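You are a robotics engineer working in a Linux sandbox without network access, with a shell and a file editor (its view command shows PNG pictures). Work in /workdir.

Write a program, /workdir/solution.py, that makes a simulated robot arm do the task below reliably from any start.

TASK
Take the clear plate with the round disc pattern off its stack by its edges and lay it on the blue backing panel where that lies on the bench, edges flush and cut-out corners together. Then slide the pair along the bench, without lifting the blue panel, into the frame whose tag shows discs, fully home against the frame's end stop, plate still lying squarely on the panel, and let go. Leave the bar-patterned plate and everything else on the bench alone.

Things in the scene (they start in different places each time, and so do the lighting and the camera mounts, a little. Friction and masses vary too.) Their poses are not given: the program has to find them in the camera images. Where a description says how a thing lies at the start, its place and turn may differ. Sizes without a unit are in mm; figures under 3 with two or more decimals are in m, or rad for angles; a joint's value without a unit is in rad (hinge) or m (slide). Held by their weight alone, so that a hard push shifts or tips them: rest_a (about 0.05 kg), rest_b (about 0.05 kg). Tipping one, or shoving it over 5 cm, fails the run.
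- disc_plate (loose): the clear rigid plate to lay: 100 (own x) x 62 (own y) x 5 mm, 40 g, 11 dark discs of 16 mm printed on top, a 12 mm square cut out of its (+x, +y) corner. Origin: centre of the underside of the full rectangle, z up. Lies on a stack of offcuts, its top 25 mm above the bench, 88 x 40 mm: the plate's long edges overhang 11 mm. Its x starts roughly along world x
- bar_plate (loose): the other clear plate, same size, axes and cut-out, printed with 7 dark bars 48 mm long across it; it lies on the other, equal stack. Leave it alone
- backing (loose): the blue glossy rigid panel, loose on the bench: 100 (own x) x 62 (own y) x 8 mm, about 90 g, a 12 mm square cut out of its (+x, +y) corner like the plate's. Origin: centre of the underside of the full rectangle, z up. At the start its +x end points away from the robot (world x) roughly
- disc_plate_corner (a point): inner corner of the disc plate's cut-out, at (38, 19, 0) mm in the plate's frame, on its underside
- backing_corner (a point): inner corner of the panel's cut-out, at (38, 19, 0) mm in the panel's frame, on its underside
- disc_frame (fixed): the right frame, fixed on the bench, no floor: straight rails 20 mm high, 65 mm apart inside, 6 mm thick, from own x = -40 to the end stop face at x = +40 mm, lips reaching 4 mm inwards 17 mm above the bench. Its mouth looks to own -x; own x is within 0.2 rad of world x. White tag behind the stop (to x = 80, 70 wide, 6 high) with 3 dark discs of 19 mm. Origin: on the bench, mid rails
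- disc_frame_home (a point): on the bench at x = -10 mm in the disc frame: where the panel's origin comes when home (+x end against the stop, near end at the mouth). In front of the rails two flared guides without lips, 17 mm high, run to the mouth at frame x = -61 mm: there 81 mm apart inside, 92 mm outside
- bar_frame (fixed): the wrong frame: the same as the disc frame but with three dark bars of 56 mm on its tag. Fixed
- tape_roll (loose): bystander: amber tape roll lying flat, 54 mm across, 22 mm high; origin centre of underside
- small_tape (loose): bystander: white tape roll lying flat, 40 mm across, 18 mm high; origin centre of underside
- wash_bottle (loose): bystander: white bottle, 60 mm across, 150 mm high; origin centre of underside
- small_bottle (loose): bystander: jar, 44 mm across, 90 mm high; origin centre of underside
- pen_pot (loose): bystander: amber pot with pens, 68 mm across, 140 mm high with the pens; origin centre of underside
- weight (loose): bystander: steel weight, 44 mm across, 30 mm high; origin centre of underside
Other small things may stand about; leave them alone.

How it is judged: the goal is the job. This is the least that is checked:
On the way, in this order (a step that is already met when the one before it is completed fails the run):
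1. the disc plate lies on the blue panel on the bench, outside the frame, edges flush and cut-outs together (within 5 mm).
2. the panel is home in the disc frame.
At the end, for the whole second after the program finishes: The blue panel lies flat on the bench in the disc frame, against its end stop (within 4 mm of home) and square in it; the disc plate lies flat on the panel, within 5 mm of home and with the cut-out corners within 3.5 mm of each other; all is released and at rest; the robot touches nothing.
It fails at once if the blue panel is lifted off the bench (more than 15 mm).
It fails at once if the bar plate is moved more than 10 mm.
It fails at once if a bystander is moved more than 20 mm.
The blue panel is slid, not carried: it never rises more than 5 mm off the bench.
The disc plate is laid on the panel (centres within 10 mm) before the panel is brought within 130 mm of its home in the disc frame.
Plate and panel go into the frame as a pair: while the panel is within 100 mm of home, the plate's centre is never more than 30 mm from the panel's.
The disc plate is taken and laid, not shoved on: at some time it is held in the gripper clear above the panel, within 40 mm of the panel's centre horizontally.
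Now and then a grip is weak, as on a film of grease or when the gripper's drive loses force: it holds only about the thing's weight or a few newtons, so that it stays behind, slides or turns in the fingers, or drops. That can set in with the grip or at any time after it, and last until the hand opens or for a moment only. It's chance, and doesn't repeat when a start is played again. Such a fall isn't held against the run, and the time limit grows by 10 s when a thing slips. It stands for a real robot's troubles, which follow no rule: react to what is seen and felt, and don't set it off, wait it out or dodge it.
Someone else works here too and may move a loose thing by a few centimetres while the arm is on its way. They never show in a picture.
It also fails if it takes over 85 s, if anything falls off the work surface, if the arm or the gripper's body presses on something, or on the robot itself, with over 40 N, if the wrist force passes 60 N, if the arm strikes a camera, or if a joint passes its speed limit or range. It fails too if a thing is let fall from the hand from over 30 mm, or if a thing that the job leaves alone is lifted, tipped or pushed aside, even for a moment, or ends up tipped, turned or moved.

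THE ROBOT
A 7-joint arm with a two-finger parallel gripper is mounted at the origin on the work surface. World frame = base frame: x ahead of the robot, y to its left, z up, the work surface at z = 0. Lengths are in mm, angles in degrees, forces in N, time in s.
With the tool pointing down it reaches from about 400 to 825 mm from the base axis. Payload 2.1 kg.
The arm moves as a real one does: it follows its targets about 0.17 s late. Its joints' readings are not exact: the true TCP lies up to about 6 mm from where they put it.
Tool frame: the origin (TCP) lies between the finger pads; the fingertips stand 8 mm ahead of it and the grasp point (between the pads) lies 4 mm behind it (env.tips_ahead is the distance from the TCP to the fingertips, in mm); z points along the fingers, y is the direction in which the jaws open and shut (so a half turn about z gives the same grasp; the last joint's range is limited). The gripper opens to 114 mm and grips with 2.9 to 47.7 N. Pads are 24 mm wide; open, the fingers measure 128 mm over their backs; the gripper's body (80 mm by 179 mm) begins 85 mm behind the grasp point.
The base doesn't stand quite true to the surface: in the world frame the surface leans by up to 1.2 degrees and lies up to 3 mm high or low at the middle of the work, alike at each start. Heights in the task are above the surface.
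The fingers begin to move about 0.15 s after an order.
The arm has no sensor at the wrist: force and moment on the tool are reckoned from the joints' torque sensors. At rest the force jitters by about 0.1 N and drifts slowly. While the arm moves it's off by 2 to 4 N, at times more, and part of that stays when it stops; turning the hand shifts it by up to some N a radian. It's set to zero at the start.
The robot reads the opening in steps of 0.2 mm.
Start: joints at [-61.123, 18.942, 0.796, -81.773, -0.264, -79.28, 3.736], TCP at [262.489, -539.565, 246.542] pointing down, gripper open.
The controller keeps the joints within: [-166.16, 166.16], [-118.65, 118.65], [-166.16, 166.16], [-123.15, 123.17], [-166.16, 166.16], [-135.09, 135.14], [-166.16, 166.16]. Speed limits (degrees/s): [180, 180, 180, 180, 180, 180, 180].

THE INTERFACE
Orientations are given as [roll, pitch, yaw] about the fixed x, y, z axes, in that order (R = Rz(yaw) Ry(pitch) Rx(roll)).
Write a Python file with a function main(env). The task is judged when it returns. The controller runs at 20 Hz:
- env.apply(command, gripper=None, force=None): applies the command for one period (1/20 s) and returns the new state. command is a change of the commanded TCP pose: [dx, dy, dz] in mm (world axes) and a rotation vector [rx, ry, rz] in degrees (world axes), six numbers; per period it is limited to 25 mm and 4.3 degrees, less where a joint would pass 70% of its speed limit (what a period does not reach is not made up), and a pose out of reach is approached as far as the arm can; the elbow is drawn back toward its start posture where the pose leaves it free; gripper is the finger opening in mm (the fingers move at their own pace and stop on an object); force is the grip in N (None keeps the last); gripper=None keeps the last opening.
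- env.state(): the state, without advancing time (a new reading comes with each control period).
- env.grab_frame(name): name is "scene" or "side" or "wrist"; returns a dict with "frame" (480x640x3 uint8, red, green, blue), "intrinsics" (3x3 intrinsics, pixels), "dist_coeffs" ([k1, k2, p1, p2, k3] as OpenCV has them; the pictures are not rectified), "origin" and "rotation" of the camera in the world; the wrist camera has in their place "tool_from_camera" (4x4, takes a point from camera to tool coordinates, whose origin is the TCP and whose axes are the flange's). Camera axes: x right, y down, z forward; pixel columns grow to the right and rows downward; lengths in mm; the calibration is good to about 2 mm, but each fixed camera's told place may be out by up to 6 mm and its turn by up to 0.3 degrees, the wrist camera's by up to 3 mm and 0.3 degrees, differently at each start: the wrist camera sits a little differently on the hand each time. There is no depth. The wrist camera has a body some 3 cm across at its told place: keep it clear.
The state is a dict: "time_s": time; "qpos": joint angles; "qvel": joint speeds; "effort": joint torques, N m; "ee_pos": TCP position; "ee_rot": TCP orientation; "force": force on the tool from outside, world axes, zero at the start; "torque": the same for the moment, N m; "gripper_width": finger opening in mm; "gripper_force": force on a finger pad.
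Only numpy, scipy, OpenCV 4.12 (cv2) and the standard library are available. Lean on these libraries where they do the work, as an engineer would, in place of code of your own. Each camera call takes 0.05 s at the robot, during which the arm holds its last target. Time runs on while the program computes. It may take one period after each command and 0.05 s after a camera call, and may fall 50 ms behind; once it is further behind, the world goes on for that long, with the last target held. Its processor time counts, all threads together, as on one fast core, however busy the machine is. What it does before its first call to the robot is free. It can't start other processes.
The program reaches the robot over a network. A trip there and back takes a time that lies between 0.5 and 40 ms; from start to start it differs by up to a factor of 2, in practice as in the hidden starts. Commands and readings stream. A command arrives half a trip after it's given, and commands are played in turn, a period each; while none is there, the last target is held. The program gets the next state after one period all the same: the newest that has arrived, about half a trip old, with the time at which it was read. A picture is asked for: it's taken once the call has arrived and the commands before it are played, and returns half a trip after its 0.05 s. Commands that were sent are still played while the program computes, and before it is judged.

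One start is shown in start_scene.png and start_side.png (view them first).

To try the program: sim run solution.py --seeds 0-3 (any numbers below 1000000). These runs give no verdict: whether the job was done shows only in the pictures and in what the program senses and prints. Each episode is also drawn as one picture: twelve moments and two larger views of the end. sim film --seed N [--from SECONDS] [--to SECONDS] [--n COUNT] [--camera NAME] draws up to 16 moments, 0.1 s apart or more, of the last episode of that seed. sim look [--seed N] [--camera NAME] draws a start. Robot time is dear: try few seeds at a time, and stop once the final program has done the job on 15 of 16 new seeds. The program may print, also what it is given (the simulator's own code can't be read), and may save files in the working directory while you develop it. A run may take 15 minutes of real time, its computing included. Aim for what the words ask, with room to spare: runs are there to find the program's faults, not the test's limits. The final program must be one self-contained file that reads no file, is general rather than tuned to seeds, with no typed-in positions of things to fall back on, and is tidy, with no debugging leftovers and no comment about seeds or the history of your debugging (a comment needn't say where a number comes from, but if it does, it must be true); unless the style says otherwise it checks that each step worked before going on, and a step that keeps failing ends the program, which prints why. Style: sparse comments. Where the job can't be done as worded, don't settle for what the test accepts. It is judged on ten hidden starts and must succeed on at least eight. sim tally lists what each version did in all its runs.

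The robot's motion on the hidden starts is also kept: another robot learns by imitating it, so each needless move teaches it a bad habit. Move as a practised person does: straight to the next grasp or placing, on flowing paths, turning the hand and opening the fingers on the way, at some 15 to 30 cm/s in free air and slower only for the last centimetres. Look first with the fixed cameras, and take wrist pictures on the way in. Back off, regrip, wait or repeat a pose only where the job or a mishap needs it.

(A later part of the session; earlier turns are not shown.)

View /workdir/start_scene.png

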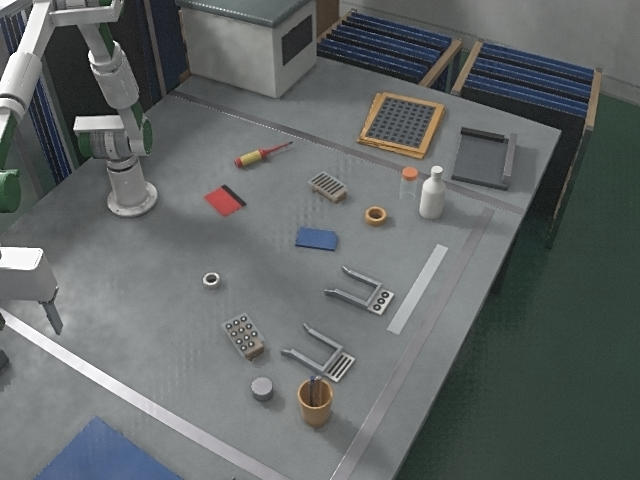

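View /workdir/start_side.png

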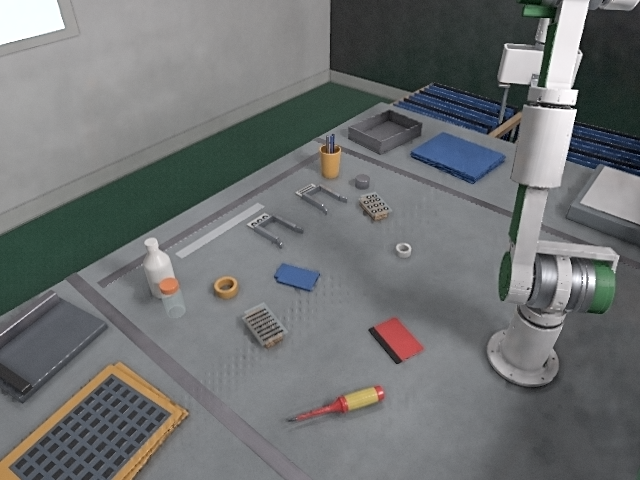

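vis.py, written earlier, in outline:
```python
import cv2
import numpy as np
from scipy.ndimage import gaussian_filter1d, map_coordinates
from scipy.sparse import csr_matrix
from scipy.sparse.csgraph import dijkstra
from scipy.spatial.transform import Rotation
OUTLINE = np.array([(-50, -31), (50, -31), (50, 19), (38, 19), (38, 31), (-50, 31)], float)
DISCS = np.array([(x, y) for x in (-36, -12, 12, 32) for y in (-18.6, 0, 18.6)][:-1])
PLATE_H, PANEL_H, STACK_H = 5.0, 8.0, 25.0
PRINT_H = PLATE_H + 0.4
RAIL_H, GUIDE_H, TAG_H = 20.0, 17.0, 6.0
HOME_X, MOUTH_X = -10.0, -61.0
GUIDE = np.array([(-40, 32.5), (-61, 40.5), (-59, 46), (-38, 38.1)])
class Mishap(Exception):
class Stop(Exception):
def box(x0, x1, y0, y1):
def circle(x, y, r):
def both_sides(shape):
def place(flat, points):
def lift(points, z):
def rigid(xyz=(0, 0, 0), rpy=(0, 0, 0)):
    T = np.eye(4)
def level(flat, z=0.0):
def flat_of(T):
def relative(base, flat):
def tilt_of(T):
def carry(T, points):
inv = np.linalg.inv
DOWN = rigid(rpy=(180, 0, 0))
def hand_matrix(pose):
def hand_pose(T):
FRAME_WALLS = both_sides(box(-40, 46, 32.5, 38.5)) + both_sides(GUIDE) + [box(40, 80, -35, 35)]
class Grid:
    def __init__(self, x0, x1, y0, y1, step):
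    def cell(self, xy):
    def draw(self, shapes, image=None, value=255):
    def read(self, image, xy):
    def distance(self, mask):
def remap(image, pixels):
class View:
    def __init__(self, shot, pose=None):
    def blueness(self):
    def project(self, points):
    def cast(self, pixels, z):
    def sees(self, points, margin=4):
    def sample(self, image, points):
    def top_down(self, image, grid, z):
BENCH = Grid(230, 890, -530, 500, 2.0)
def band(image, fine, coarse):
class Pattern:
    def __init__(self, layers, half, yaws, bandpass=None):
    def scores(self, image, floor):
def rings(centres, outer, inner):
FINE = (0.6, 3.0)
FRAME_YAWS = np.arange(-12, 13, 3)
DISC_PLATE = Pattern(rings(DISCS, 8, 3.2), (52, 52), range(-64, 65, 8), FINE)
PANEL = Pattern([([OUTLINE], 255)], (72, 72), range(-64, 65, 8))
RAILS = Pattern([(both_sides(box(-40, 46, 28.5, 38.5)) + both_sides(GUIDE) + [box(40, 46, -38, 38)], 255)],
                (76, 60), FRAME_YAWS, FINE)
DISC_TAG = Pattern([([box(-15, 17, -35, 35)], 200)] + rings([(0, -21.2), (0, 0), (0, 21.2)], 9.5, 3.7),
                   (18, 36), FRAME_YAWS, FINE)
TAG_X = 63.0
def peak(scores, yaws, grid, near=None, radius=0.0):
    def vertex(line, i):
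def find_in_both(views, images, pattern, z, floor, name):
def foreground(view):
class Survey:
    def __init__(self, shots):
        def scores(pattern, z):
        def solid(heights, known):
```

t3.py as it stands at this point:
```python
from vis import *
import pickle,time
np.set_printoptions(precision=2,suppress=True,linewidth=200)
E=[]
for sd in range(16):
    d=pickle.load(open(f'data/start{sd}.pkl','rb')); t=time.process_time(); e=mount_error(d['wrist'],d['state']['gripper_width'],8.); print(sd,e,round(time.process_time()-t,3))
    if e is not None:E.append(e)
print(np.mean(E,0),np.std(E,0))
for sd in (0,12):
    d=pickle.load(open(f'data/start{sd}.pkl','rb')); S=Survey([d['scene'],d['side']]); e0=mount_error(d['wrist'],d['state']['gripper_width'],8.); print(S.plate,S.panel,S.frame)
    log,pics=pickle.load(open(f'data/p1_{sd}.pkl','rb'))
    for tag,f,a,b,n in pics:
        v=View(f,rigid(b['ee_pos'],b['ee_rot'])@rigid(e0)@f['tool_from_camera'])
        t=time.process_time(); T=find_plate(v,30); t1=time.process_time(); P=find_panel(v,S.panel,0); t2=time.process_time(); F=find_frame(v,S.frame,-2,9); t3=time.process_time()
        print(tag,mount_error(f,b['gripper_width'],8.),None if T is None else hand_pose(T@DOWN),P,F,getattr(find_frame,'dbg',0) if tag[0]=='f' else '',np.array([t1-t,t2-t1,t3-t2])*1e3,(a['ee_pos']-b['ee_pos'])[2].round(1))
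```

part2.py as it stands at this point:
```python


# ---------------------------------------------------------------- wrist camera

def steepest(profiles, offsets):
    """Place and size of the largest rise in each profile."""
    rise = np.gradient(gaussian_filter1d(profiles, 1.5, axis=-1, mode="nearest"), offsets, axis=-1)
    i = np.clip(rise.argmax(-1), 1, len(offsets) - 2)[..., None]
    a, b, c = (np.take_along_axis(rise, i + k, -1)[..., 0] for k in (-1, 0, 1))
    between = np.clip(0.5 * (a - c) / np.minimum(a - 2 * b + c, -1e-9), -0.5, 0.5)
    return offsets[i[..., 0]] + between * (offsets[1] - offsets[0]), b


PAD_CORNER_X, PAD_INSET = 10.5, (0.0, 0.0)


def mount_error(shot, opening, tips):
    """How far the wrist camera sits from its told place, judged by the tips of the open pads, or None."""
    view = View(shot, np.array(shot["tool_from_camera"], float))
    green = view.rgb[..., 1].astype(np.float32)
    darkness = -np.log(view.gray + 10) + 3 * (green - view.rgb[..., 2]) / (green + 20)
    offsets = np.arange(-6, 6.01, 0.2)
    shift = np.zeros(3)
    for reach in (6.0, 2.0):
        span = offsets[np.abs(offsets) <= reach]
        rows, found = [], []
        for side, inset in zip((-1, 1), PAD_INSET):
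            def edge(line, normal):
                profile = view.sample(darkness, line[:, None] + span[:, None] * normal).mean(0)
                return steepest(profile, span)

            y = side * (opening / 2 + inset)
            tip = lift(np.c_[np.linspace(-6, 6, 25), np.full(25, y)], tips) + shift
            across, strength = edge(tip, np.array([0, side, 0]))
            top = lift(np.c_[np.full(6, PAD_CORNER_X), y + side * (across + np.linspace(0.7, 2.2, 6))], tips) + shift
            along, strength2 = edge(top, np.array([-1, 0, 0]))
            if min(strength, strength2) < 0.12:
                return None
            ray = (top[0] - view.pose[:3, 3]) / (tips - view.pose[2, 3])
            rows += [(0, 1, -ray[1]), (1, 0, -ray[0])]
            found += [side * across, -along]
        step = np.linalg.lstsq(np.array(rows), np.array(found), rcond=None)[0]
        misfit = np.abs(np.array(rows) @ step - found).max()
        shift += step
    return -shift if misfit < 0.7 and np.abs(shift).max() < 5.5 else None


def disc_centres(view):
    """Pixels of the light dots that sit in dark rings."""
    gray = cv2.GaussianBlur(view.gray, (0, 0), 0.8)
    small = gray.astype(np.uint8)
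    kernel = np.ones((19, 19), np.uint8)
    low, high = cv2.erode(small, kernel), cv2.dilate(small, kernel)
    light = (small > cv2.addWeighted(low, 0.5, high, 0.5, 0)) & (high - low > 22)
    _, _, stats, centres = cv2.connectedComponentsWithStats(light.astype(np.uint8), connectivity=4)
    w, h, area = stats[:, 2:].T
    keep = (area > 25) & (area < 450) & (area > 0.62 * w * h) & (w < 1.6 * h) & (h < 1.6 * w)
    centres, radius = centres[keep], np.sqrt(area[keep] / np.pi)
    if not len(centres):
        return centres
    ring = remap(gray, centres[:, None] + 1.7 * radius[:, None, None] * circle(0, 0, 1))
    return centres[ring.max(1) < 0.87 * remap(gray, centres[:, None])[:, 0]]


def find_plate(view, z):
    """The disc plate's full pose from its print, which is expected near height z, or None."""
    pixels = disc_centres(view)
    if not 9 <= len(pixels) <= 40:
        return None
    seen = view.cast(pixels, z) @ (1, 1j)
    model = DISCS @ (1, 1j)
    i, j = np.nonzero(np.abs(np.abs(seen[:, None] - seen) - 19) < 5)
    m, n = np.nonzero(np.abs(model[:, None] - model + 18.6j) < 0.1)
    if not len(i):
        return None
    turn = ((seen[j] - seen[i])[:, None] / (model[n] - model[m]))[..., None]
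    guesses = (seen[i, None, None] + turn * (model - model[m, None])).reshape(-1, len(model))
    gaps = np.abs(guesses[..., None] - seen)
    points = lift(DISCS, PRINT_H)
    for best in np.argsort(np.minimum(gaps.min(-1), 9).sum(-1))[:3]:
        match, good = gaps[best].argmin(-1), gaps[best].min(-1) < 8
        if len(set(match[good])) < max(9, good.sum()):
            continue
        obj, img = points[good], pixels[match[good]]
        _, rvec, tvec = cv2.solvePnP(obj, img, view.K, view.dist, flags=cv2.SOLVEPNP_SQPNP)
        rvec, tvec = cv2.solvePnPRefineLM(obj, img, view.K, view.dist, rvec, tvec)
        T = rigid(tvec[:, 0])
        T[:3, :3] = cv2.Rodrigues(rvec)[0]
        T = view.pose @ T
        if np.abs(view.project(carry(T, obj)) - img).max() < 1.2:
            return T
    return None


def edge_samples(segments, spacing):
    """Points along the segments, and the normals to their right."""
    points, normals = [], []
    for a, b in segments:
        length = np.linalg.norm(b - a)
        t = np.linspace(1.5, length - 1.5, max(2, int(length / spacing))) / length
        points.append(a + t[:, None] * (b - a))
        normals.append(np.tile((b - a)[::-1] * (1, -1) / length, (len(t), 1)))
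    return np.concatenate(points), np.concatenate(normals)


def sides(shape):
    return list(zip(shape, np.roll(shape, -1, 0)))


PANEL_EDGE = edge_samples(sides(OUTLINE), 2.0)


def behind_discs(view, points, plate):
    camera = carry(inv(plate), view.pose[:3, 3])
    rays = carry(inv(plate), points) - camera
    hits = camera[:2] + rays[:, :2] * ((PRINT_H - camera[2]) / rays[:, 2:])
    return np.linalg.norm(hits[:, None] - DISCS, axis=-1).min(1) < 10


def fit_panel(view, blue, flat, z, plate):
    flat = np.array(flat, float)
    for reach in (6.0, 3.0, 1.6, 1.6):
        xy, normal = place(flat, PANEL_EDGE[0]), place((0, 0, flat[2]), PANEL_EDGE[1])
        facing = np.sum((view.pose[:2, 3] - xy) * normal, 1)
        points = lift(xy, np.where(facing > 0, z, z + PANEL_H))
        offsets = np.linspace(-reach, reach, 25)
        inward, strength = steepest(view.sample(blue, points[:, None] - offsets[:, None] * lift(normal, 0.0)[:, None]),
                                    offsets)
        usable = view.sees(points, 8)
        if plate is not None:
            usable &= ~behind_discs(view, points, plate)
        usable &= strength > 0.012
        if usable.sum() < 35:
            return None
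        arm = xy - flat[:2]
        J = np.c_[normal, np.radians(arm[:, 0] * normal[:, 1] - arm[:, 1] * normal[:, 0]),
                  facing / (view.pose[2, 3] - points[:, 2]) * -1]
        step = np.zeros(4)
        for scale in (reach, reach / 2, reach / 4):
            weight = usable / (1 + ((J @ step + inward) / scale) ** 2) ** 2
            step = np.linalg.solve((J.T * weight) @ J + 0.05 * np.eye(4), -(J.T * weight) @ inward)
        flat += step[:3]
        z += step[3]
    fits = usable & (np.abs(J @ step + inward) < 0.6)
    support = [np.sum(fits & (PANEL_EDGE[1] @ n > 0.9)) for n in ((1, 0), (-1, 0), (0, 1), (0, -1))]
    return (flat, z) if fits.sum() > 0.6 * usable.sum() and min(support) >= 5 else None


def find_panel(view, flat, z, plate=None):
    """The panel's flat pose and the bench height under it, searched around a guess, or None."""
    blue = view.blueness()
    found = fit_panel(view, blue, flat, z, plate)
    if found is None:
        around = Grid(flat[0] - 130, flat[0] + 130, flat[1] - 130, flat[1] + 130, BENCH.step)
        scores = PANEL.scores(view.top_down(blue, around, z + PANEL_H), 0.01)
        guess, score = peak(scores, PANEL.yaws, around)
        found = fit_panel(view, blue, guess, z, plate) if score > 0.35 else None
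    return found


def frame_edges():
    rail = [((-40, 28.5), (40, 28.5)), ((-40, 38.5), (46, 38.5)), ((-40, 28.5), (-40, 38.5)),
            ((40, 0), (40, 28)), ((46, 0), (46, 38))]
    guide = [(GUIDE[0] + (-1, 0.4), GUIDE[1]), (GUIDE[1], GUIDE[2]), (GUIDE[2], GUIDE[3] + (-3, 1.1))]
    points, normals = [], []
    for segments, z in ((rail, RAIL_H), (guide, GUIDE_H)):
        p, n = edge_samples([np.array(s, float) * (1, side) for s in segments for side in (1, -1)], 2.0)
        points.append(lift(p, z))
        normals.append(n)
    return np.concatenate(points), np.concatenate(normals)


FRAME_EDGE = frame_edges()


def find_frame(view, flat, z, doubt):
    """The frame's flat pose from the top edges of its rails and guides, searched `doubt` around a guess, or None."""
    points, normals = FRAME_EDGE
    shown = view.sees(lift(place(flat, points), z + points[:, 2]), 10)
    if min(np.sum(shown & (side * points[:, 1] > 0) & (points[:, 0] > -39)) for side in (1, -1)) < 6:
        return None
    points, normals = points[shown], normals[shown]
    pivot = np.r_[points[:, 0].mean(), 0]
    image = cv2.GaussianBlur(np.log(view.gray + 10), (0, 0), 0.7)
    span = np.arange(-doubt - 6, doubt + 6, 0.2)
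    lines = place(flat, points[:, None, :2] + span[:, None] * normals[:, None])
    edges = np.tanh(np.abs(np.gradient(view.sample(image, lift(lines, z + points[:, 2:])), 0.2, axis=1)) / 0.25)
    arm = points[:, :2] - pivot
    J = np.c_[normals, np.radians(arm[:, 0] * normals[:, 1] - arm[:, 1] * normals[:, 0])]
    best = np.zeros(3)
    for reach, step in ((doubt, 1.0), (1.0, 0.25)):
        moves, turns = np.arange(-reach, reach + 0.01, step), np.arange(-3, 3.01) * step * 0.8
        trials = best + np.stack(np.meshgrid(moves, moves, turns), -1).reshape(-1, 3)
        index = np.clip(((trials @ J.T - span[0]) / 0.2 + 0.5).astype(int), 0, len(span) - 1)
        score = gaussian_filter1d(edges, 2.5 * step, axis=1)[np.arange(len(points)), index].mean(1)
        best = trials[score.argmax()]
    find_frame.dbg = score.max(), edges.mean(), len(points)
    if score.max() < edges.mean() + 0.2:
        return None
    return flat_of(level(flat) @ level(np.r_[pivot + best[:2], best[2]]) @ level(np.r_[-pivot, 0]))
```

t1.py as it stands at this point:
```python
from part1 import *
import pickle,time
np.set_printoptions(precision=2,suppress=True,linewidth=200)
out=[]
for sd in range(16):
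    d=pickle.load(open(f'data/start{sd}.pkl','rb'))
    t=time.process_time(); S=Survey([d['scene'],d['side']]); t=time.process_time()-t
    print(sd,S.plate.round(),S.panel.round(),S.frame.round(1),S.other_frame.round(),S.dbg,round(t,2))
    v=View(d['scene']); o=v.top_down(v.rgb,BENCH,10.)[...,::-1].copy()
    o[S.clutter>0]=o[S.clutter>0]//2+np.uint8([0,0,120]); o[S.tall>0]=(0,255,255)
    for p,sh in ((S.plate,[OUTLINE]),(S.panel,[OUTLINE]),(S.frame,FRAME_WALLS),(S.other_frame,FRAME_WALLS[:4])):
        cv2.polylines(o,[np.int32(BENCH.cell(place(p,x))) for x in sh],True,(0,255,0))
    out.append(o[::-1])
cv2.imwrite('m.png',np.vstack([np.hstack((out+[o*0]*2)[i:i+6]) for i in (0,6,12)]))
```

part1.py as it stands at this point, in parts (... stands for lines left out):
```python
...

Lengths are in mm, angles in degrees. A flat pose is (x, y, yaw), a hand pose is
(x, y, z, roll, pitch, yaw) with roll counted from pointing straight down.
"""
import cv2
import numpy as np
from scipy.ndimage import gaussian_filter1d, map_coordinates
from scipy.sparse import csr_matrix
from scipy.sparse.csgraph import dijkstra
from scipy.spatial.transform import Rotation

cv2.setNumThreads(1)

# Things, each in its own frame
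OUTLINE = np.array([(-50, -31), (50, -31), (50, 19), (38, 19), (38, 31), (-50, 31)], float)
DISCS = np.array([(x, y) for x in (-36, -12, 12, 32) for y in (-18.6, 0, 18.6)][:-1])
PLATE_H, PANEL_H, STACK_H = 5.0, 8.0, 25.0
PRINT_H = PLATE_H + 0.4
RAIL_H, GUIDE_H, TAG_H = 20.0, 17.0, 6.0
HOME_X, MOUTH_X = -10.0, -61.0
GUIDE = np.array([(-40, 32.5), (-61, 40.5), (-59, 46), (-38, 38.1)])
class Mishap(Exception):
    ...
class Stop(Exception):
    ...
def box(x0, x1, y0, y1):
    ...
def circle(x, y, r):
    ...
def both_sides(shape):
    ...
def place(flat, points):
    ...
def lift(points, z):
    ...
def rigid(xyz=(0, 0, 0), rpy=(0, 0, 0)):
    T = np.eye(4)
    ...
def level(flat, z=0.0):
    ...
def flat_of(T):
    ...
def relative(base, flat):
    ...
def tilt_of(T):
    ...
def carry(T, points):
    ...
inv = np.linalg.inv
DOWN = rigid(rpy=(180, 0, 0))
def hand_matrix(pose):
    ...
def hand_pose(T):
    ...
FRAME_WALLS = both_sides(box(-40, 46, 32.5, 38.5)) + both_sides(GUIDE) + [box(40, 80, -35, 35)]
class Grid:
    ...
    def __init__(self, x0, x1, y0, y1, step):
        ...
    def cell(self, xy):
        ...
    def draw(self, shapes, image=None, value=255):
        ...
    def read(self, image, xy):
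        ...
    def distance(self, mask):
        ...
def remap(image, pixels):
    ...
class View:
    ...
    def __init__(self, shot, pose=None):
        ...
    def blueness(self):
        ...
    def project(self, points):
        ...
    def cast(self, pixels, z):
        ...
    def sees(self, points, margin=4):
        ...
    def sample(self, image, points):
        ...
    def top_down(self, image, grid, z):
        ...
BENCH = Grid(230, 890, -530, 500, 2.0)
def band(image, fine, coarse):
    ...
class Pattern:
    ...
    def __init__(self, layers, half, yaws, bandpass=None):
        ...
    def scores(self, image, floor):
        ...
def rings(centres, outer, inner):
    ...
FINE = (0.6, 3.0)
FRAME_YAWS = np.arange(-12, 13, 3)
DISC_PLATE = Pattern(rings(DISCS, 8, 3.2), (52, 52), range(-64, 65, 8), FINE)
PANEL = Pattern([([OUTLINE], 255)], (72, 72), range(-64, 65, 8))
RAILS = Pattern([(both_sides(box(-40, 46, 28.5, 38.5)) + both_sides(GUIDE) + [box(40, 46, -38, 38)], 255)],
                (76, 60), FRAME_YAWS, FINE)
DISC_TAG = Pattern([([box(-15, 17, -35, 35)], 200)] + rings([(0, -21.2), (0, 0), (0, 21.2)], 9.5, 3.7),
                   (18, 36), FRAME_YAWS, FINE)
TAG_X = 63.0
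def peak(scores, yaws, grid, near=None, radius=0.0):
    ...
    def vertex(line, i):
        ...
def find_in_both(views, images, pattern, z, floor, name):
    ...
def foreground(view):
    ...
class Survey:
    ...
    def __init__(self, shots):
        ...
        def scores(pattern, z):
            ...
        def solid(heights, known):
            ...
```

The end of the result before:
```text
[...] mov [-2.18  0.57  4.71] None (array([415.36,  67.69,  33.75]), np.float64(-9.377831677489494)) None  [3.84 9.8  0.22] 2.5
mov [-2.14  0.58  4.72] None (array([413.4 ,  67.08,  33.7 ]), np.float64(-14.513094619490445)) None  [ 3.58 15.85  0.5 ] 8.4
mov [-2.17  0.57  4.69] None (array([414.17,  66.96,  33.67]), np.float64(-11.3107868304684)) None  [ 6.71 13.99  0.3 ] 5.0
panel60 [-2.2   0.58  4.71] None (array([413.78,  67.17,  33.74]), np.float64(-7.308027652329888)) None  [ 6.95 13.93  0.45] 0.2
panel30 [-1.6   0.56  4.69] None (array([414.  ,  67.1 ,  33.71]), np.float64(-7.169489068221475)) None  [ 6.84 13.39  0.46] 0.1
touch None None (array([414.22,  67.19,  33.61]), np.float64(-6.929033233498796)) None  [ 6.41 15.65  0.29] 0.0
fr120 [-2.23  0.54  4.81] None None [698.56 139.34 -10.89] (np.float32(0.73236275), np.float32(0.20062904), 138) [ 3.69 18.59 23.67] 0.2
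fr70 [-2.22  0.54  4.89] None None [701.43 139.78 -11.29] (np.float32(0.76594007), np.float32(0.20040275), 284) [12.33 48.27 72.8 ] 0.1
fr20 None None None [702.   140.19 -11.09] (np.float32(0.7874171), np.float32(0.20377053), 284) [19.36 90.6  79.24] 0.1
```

```bash
cd /workdir; python3 - <<'E'
s=open('part2.py').read()
s=s.replace("for segments, z in ((rail, RAIL_H), (guide, GUIDE_H)):","for segments, z in ((rail, RAIL_H), (guide, GUIDE_H)):").replace("for side in (1, -1)], 2.0)","for side in (1, -1)], 2.5)")
s=s.replace("(points[:, 0] > -39)) for side in (1, -1)) < 6:","(points[:, 2] == RAIL_H)) for side in (1, -1)) < 5:")
s=s.replace("    points, normals = points[shown], normals[shown]\n","    shown &= (points[:, 0] < -30) | (np.arange(len(points)) % 2 == 0)\n    points, normals = points[shown], normals[shown]\n")
s=s.replace("axis=1)) / 0.25)","axis=1)) / 0.16)").replace("edges.mean() + 0.2:","edges.mean() + 0.16:")
s=s.replace("((doubt, 1.0), (1.0, 0.25))","((doubt, 1.0), (0.9, 0.3))")
s=s.replace("index = np.clip(((trials @ J.T - span[0]) / 0.2 + 0.5).astype(int), 0, len(span) - 1)\n        score = gaussian_filter1d(edges, 2.5 * step, axis=1)[np.arange(len(points)), index].mean(1)",
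"index = np.einsum(\"ik,jk->ij\", trials / 0.2, J) + (0.5 - span[0] / 0.2)\n        index = np.clip(index.astype(np.int32), 0, len(span) - 1) + len(span) * np.arange(len(points))\n        score = gaussian_filter1d(edges, 2.5 * step, axis=1).take(index).mean(1)")
s=s.replace("PAD_CORNER_X, PAD_INSET = 10.5, (0.0, 0.0)","PAD_CORNER_X, PAD_SHORT, PAD_INSET = 10.5, 2.0, (0.3, 0.3)")
s=s.replace("    shift = np.zeros(3)\n    for reach in (6.0","    shift = np.zeros(3)\n    tips -= PAD_SHORT\n    for reach in (6.0")
open('part2.py','w').write(s)
E
cat > part3.py <<'E'


# ---------------------------------------------------------------- path of the pair over the bench

RELEASE_X = MOUTH_X - 18.0
FOOTPRINT = np.concatenate([edge_samples(sides(OUTLINE), 7.0)[0], OUTLINE] + both_sides(box(-12, 12, 35, 40)))
TURN_ARM = 0.9  # mm of path that a degree of turning counts for
ROOM = 24.0
AROUND_FRAME = Grid(-110, 120, -90, 90, 0.5)
FRAME_GAP = AROUND_FRAME.distance(AROUND_FRAME.draw(FRAME_WALLS))


def frame_risk():
    """Rises from 0 to 1 towards the disc frame's walls; the room asked for narrows towards the rails."""
    x, y = AROUND_FRAME.xy[..., 0], np.abs(AROUND_FRAME.xy[..., 1])
    room = np.minimum(1.5 + 0.33 * np.maximum(-40 - x, 0) + 1.5 * np.maximum(y - 38, 0), 18)
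    return np.clip(1 - FRAME_GAP / room, 0, 2).astype(np.float32)


FRAME_RISK = frame_risk()


def resample(path, count):
    steps = np.linalg.norm(np.diff(path, axis=0) * (1, 1, TURN_ARM), axis=1)
    along = np.r_[0, np.cumsum(steps + 1e-9)]
    return np.column_stack([np.interp(np.linspace(0, along[-1], count), along, c) for c in path.T]), along[-1]


def plan_slide(start, frame, gap):
    """Flat poses of the pair in the frame's coordinates, from its start into the mouth, and the room along them."""
    count = 44
    units = np.array([1, 1, TURN_ARM])
    first, second = (np.diff(np.eye(count), n, axis=0) for n in (1, 2))
    stiffness = np.kron(first.T @ first + 14 * second.T @ second, np.diag(units ** 2))
    free = np.arange(3, 3 * (count - 2))

    def gaps(path):
        points = place(path, FOOTPRINT)
        return points, BENCH.read(gap, place(frame, points))

    def risks(path):
        points, clutter = gaps(path)
        risk = np.maximum(np.maximum(1 - clutter / ROOM, 0), AROUND_FRAME.read(FRAME_RISK, points))
        return 16 * risk ** 2

    def relax(corners):
        path, _ = resample(np.array([start, *corners, (RELEASE_X - 5, 0, 0)], float), count - 1)
        path = np.vstack([path, (RELEASE_X, 0, 0)])
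        damping, r = 1.0, risks(path)
        cost = path.ravel() @ stiffness @ path.ravel() + np.sum(r * r)
        for _ in range(25):
            J = (risks(path + 0.3 * np.eye(3)[:, None]) - r) / 0.3
            H = stiffness + block_diag(*np.einsum("inp,jnp->nij", J, J)) + damping * np.eye(3 * count)
            slope = stiffness @ path.ravel() + np.einsum("inp,np->ni", J, r).ravel()
            trial = path.copy()
            trial.ravel()[free] -= np.clip(np.linalg.solve(H[np.ix_(free, free)], slope[free]), -12, 12)
            trial_r = risks(trial)
            trial_cost = trial.ravel() @ stiffness @ trial.ravel() + np.sum(trial_r ** 2)
            if trial_cost >= cost:
                damping = 6 * damping + 0.1
                continue
            settled = damping < 0.1 and cost - trial_cost < 0.003 * cost
            path, r, cost, damping = trial, trial_r, trial_cost, damping / 4
            if settled:
                break
        points, clutter = gaps(path)
        walls = AROUND_FRAME.read(FRAME_GAP, points).min(1)
        return cost, path, clutter.min(1), walls

    side = np.sign(start[1])
    guesses = [[(min(start[0], back), start[1], start[2] / 2), (back, 0, 0)] for back in (-125, -170, -215)]
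    guesses += [[(back, start[1], -side * 30), (-125, side * 45, -side * 45), (-100, side * 8, -side * 18)]
                for back in (-125, -170)]
    best = None
    for corners in guesses:
        plan = relax(corners)
        clear = plan[2].min() >= min(plan[2][0] - 1, plan[2][-1] - 1, 2) and plan[3].min() > 0
        if clear and (best is None or plan[0] < best[0]):
            best = plan
            if plan[2].min() >= min(plan[2][0] - 2, plan[2][-1] - 2, 10):
                break
    if best is None:
        raise Stop("there is no free way to slide the pair into the frame")
    return best[1], np.minimum(best[2], best[3])
E
sed -i 's/^from scipy.sparse import csr_matrix/from scipy.linalg import block_diag/; /csgraph/d' part1.py
cat >> part1.py <<'E'
        self.gap = BENCH.distance(BENCH.draw([place(self.other_frame, w) for w in FRAME_WALLS], self.clutter.copy()))
E
cat part1.py part2.py part3.py > vis.py; cat > t4.py <<'E'
from vis import *
import pickle,time
np.set_printoptions(precision=1,suppress=True,linewidth=200)
out=[]
for sd in range(16):
    d=pickle.load(open(f'data/start{sd}.pkl','rb')); S=Survey([d['scene'],d['side']])
    v=View(d['scene']); G=Grid(280,760,-300,300,1.2); o=v.top_down(v.rgb,G,10.)[...,::-1].copy(); m=BENCH.read(S.gap,G.xy)<=0; o[m]=o[m]//2+np.uint8([0,0,120])
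    t=time.process_time()
    try:
        p,room=plan_slide(relative(S.frame,S.panel),S.frame,S.gap); print(sd,round(time.process_time()-t,3),room[::3],resample(p,5)[1].round())
        for q in p[::3]: cv2.polylines(o,[np.int32(G.cell(place(S.frame,place(q,OUTLINE))))],True,(0,255,0))
        cv2.polylines(o,[np.int32(G.cell(place(S.frame,p[:,:2])))],False,(0,255,255),2)
    except Stop as e: print(sd,e,time.process_time()-t)
    out.append(o[::-1])
cv2.imwrite('m.png',np.vstack([np.hstack((out+[o*0]*2)[i:i+6]) for i in (0,6,12)]))
E
OPENBLAS_NUM_THREADS=1 python3 t4.py; python3 t3.py | cut -c1-220 | grep -v mov
```

View /workdir/m.png

```text
0 0.042 [39.3 40.4 35.9 29.8 23.6 20.5 21.  20.8 18.6 16.  10.5  7.6  6.5  3.4  1.5] 140.0
1 0.037 [49.  49.  47.7 42.5 37.3 32.1 26.9 21.7 16.4 12.4  9.3  7.6  5.6  3.   1.5] 91.0
2 0.035 [38.  54.4 67.2 67.2 67.2 67.2 60.9 53.  49.3 49.2 36.2 21.5  9.6  5.9  1.5] 317.0
3 0.039 [49.  47.7 48.2 49.1 46.  40.9 35.4 29.4 22.9 15.9  9.8  7.5  6.2  3.2  1.5] 125.0
4 0.039 [46.8 39.4 28.9 20.4 15.7 15.8 17.  17.3 16.  12.7 10.1 12.6  8.2  4.1  1.5] 138.0
5 0.033 [30.9 26.7 20.3 16.5 15.6 16.4 16.9 17.3 16.7 14.4 10.   7.6  6.4  3.4  1.5] 138.0
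6 there is no free way to slide the pair into the frame 0.1359979169999992
7 0.017 [67.2 67.2 67.2 60.8 54.1 51.3 49.2 49.5 49.1 38.6 26.8 13.7  6.5  4.1  1.5] 237.0
8 0.024 [30.3 30.  29.  27.2 25.5 23.2 19.8 16.7 13.1 11.9 12.8 10.7  7.   3.4  1.5] 75.0
9 0.022 [49.5 49.4 49.  45.8 40.5 35.2 30.5 26.7 23.1 18.8 14.  10.5  7.1  3.5  1.5] 99.0
10 0.033 [67.2 67.2 67.2 67.2 64.6 60.1 47.8 38.7 31.7 25.4 18.5 10.2 11.4  6.2  1.5] 240.0
11 0.038 [49.5 49.  47.2 37.3 28.4 22.8 21.2 21.3 19.5 16.1 10.9 10.7  8.7  4.4  1.5] 142.0
12 0.041 [56.7 53.4 51.5 49.7 49.  49.2 49.2 49.1 47.7 34.6 21.6 10.7  6.6  3.5  1.5] 226.0
13 0.038 [49.1 49.2 49.  49.1 45.3 40.1 34.2 28.3 21.6 15.2  9.7  7.5  5.9  3.1  1.5] 102.0
14 0.048 [40.5 41.  37.  33.3 30.  26.5 23.1 20.  16.2 11.8  8.5  7.6  6.   3.2  1.5] 129.0
15 0.032 [59.2 54.4 52.3 50.4 49.2 49.  49.1 49.5 49.6 38.2 25.7 14.7 12.7  6.   1.5] 215.0
0 [ 0.89 -0.54  0.22] 0.02
1 [0.11 2.2  0.7 ] 0.017
2 [ 1.09 -0.57 -0.21] 0.014
3 [-1.1   0.13  1.15] 0.016
4 [-1.59  0.16 -2.22] 0.016
5 [-2.84 -0.61 -1.66] 0.015
6 [-0.66 -0.67  2.11] 0.016
7 [-0.82  1.    0.76] 0.017
8 [-0.43  0.93  0.84] 0.017
9 [-1.1  -1.2   0.87] 0.014
10 [ 0.82  2.33 -1.79] 0.015
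11 [ 1.44 -1.01 -1.  ] 0.016
12 [-1.71  0.59  1.6 ] 0.016
13 [-0.92 -1.53  1.11] 0.015
14 [ 0.37 -0.47  0.13] 0.016
15 [-0.96  3.01  1.49] 0.016
[-0.46  0.23  0.26] [1.13 1.3  1.26]
[544.79 207.93 -47.45] [458.77 -63.79 -17.06] [593.83  41.71   2.25]
plate170 [ 0.94 -0.57  0.28] [552.29 197.13  22.08   0.6    0.93 -47.2 ] None None  [12.52 23.07  0.53] 0.0
plate100 [ 0.99 -0.61  0.18] [552.28 196.29  22.27   0.53   0.53 -47.26] None None  [11.4  23.53  0.49] 0.4
plate55 [ 1.07 -0.66  0.49] [552.37 196.72  22.53   0.29   0.44 -47.19] None None  [10.77 22.15  0.49] 0.2
panel110 [ 0.88 -0.65  0.37] None (array([464.01, -74.69, -17.51]), np.float64(-1.773991026277645)) [589.6   39.99   2.49]  [ 6.08 32.06 12.65] 0.1
panel60 [ 0.89 -0.66  0.34] None (array([464.07, -74.9 , -17.56]), np.float64(-2.175126288572648)) None  [ 5.74 32.4   0.33] 0.1
panel30 [ 0.88 -0.71  0.38] None (array([464.  , -74.98, -17.52]), np.float64(-2.518583683334303)) None  [ 5.38 30.91  0.33] 0.1
touch None None (array([463.94, -75.2 , -17.63]), np.float64(-2.600134790361078)) None  [ 5.45 29.58  0.2 ] 0.0
fr120 [ 1.   -0.72  0.29] None None [603.77  40.36   4.17] (np.float32(0.44413573), np.float32(0.2375197), 80) [ 3.75 29.7   8.67] 0.0
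fr70 [ 0.97 -0.75  0.29] None None [599.91  39.76   1.53] (np.float32(0.5056403), np.float32(0.2441407), 127) [ 4.24 21.81 12.62] 0.0
fr20 None None None [599.88  40.74   1.53] (np.float32(0.49657547), np.float32(0.23958051), 142) [ 4.04 18.44 11.82] -0.0
[ 526.12 -191.47  -23.13] [423.49  66.85  33.68] [701.64 145.99  -8.89]
plate170 [-1.77  0.47  1.6 ] [ 517.87 -193.25   22.1     0.43    0.82  -22.92] None None  [ 7.99 25.65  0.33] -0.0
plate100 [-1.74  0.48  1.49] [ 517.76 -193.45   22.13    0.27    0.74  -22.95] None None  [ 8.71 19.84  0.21] 0.3
plate55 [-1.75  0.48  1.49] [ 518.12 -193.7    22.63    0.23    0.44  -22.96] None None  [ 7.65 19.96  0.23] 0.2
panel110 [-1.7   0.5   1.45] None (array([413.86,  67.27,  33.71]), np.float64(-4.389124368756408)) None  [ 4.04 11.96  0.29] 0.3
panel60 [-1.73  0.49  1.47] None (array([414.06,  67.4 ,  33.75]), np.float64(-4.378878134282763)) None  [4.04 9.56 0.2 ] 0.2
panel30 None None (array([414.27,  67.33,  33.7 ]), np.float64(-4.23712003151896)) None  [ 3.73 10.52  0.2 ] 0.1
touch None None (array([414.53,  67.45,  33.6 ]), np.float64(-3.9545744423311255)) None  [ 5.74 10.42  0.26] 0.0
fr120 [-1.77  0.46  1.58] None None [699.53 139.11 -10.73] (np.float32(0.82156485), np.float32(0.27094844), 86) [ 3.73 17.37  8.86] 0.2
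fr70 [-1.76  0.46  1.66] None None [702.03 139.5  -11.29] (np.float32(0.8359346), np.float32(0.26740447), 142) [ 3.56 16.19 12.  ] 0.1
fr20 None None None [701.73 140.16 -11.21] (np.float32(0.84170336), np.float32(0.27481526), 142) [ 3.63 16.12 11.89] 0.1
```

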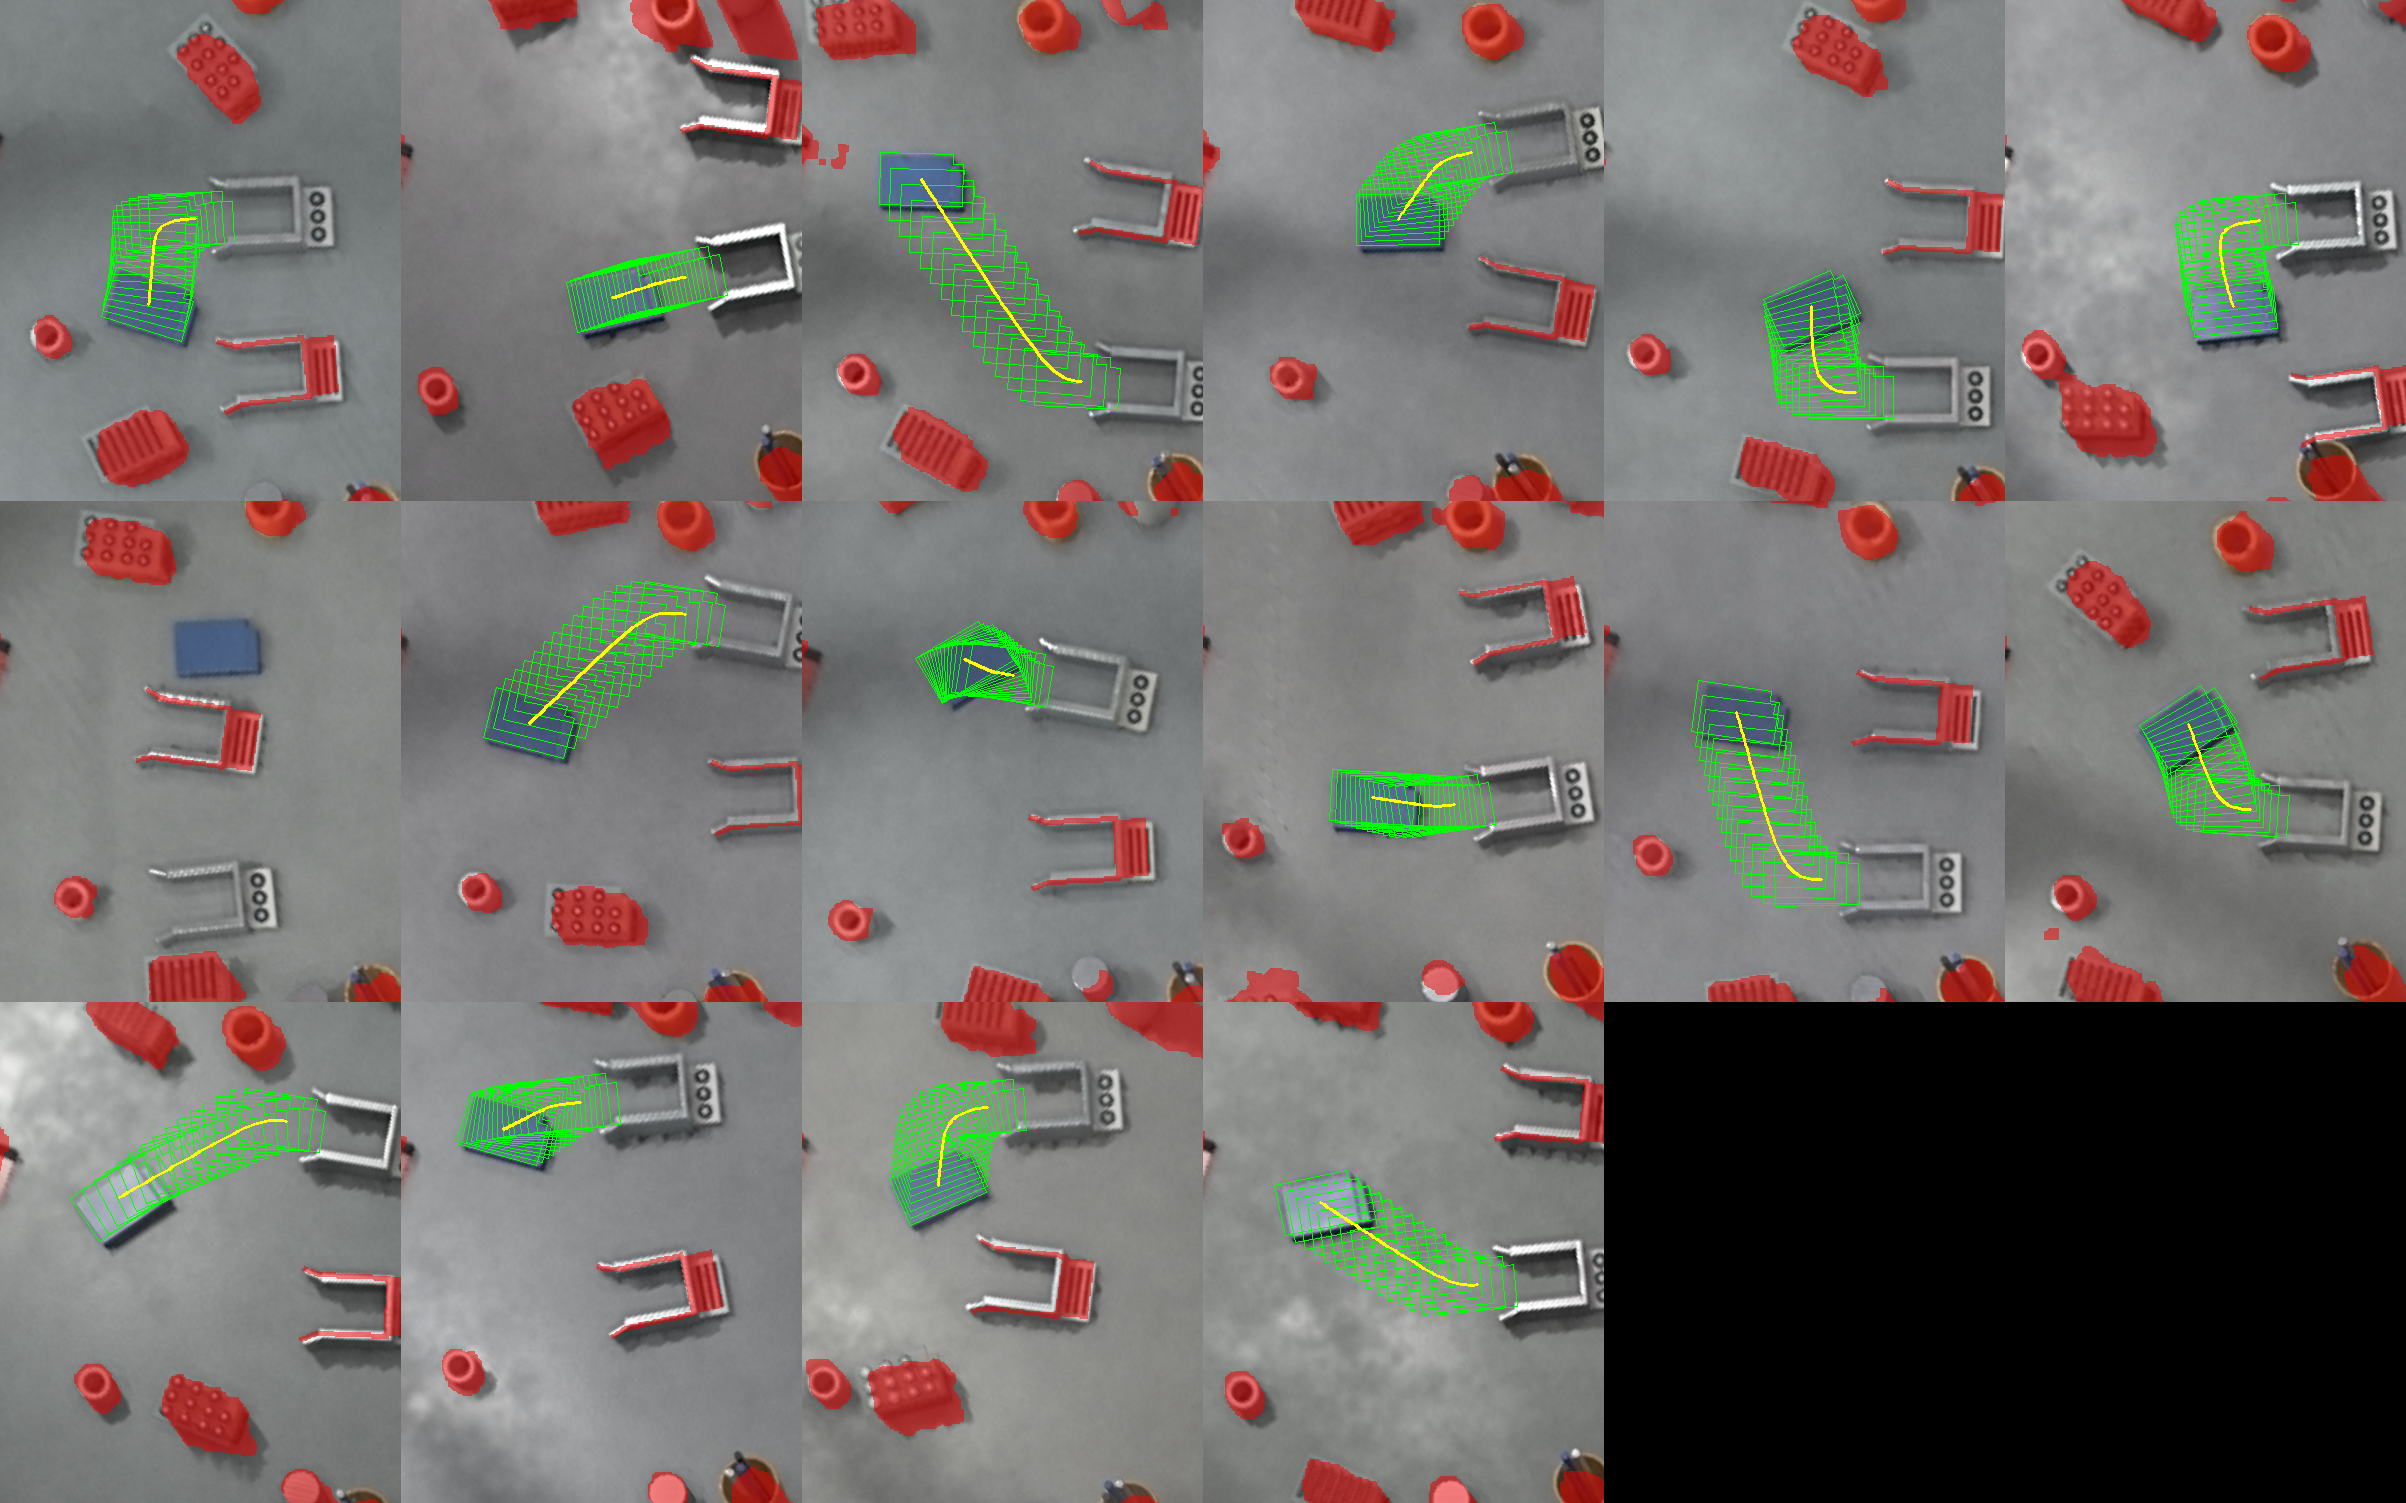

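```bash
cd /workdir; cat > t5.py <<'E'
from vis import *
import pickle
out=[]
for sd,G in ((0,Grid(380,700,-200,120,.5)),(12,Grid(360,680,-100,220,.5))):
    d=pickle.load(open(f'data/start{sd}.pkl','rb')); S=Survey([d['scene'],d['side']]); e0=mount_error(d['wrist'],d['state']['gripper_width'],8.)
    log,pics=pickle.load(open(f'data/p1_{sd}.pkl','rb')); row=[]
    for tag,f,a,b,n in pics:
        if tag not in('panel110','fr120','fr70'): continue
        v=View(f,rigid(b['ee_pos'],b['ee_rot'])@rigid(e0)@f['tool_from_camera'])
        o=v.top_down(v.rgb,G,12.)[...,::-1].copy()
        for p,sh in ((S.plate,[OUTLINE]),(S.panel,[OUTLINE]),(S.frame,FRAME_WALLS),(S.other_frame,FRAME_WALLS[:4])):
            cv2.polylines(o,[np.int32(G.cell(place(p,x))) for x in sh],True,(0,255,0))
        row.append(o[::-1])
    out.append(np.hstack(row))
cv2.imwrite('m.png',np.vstack(out))
E
python3 t5.py
```

View /workdir/m.png

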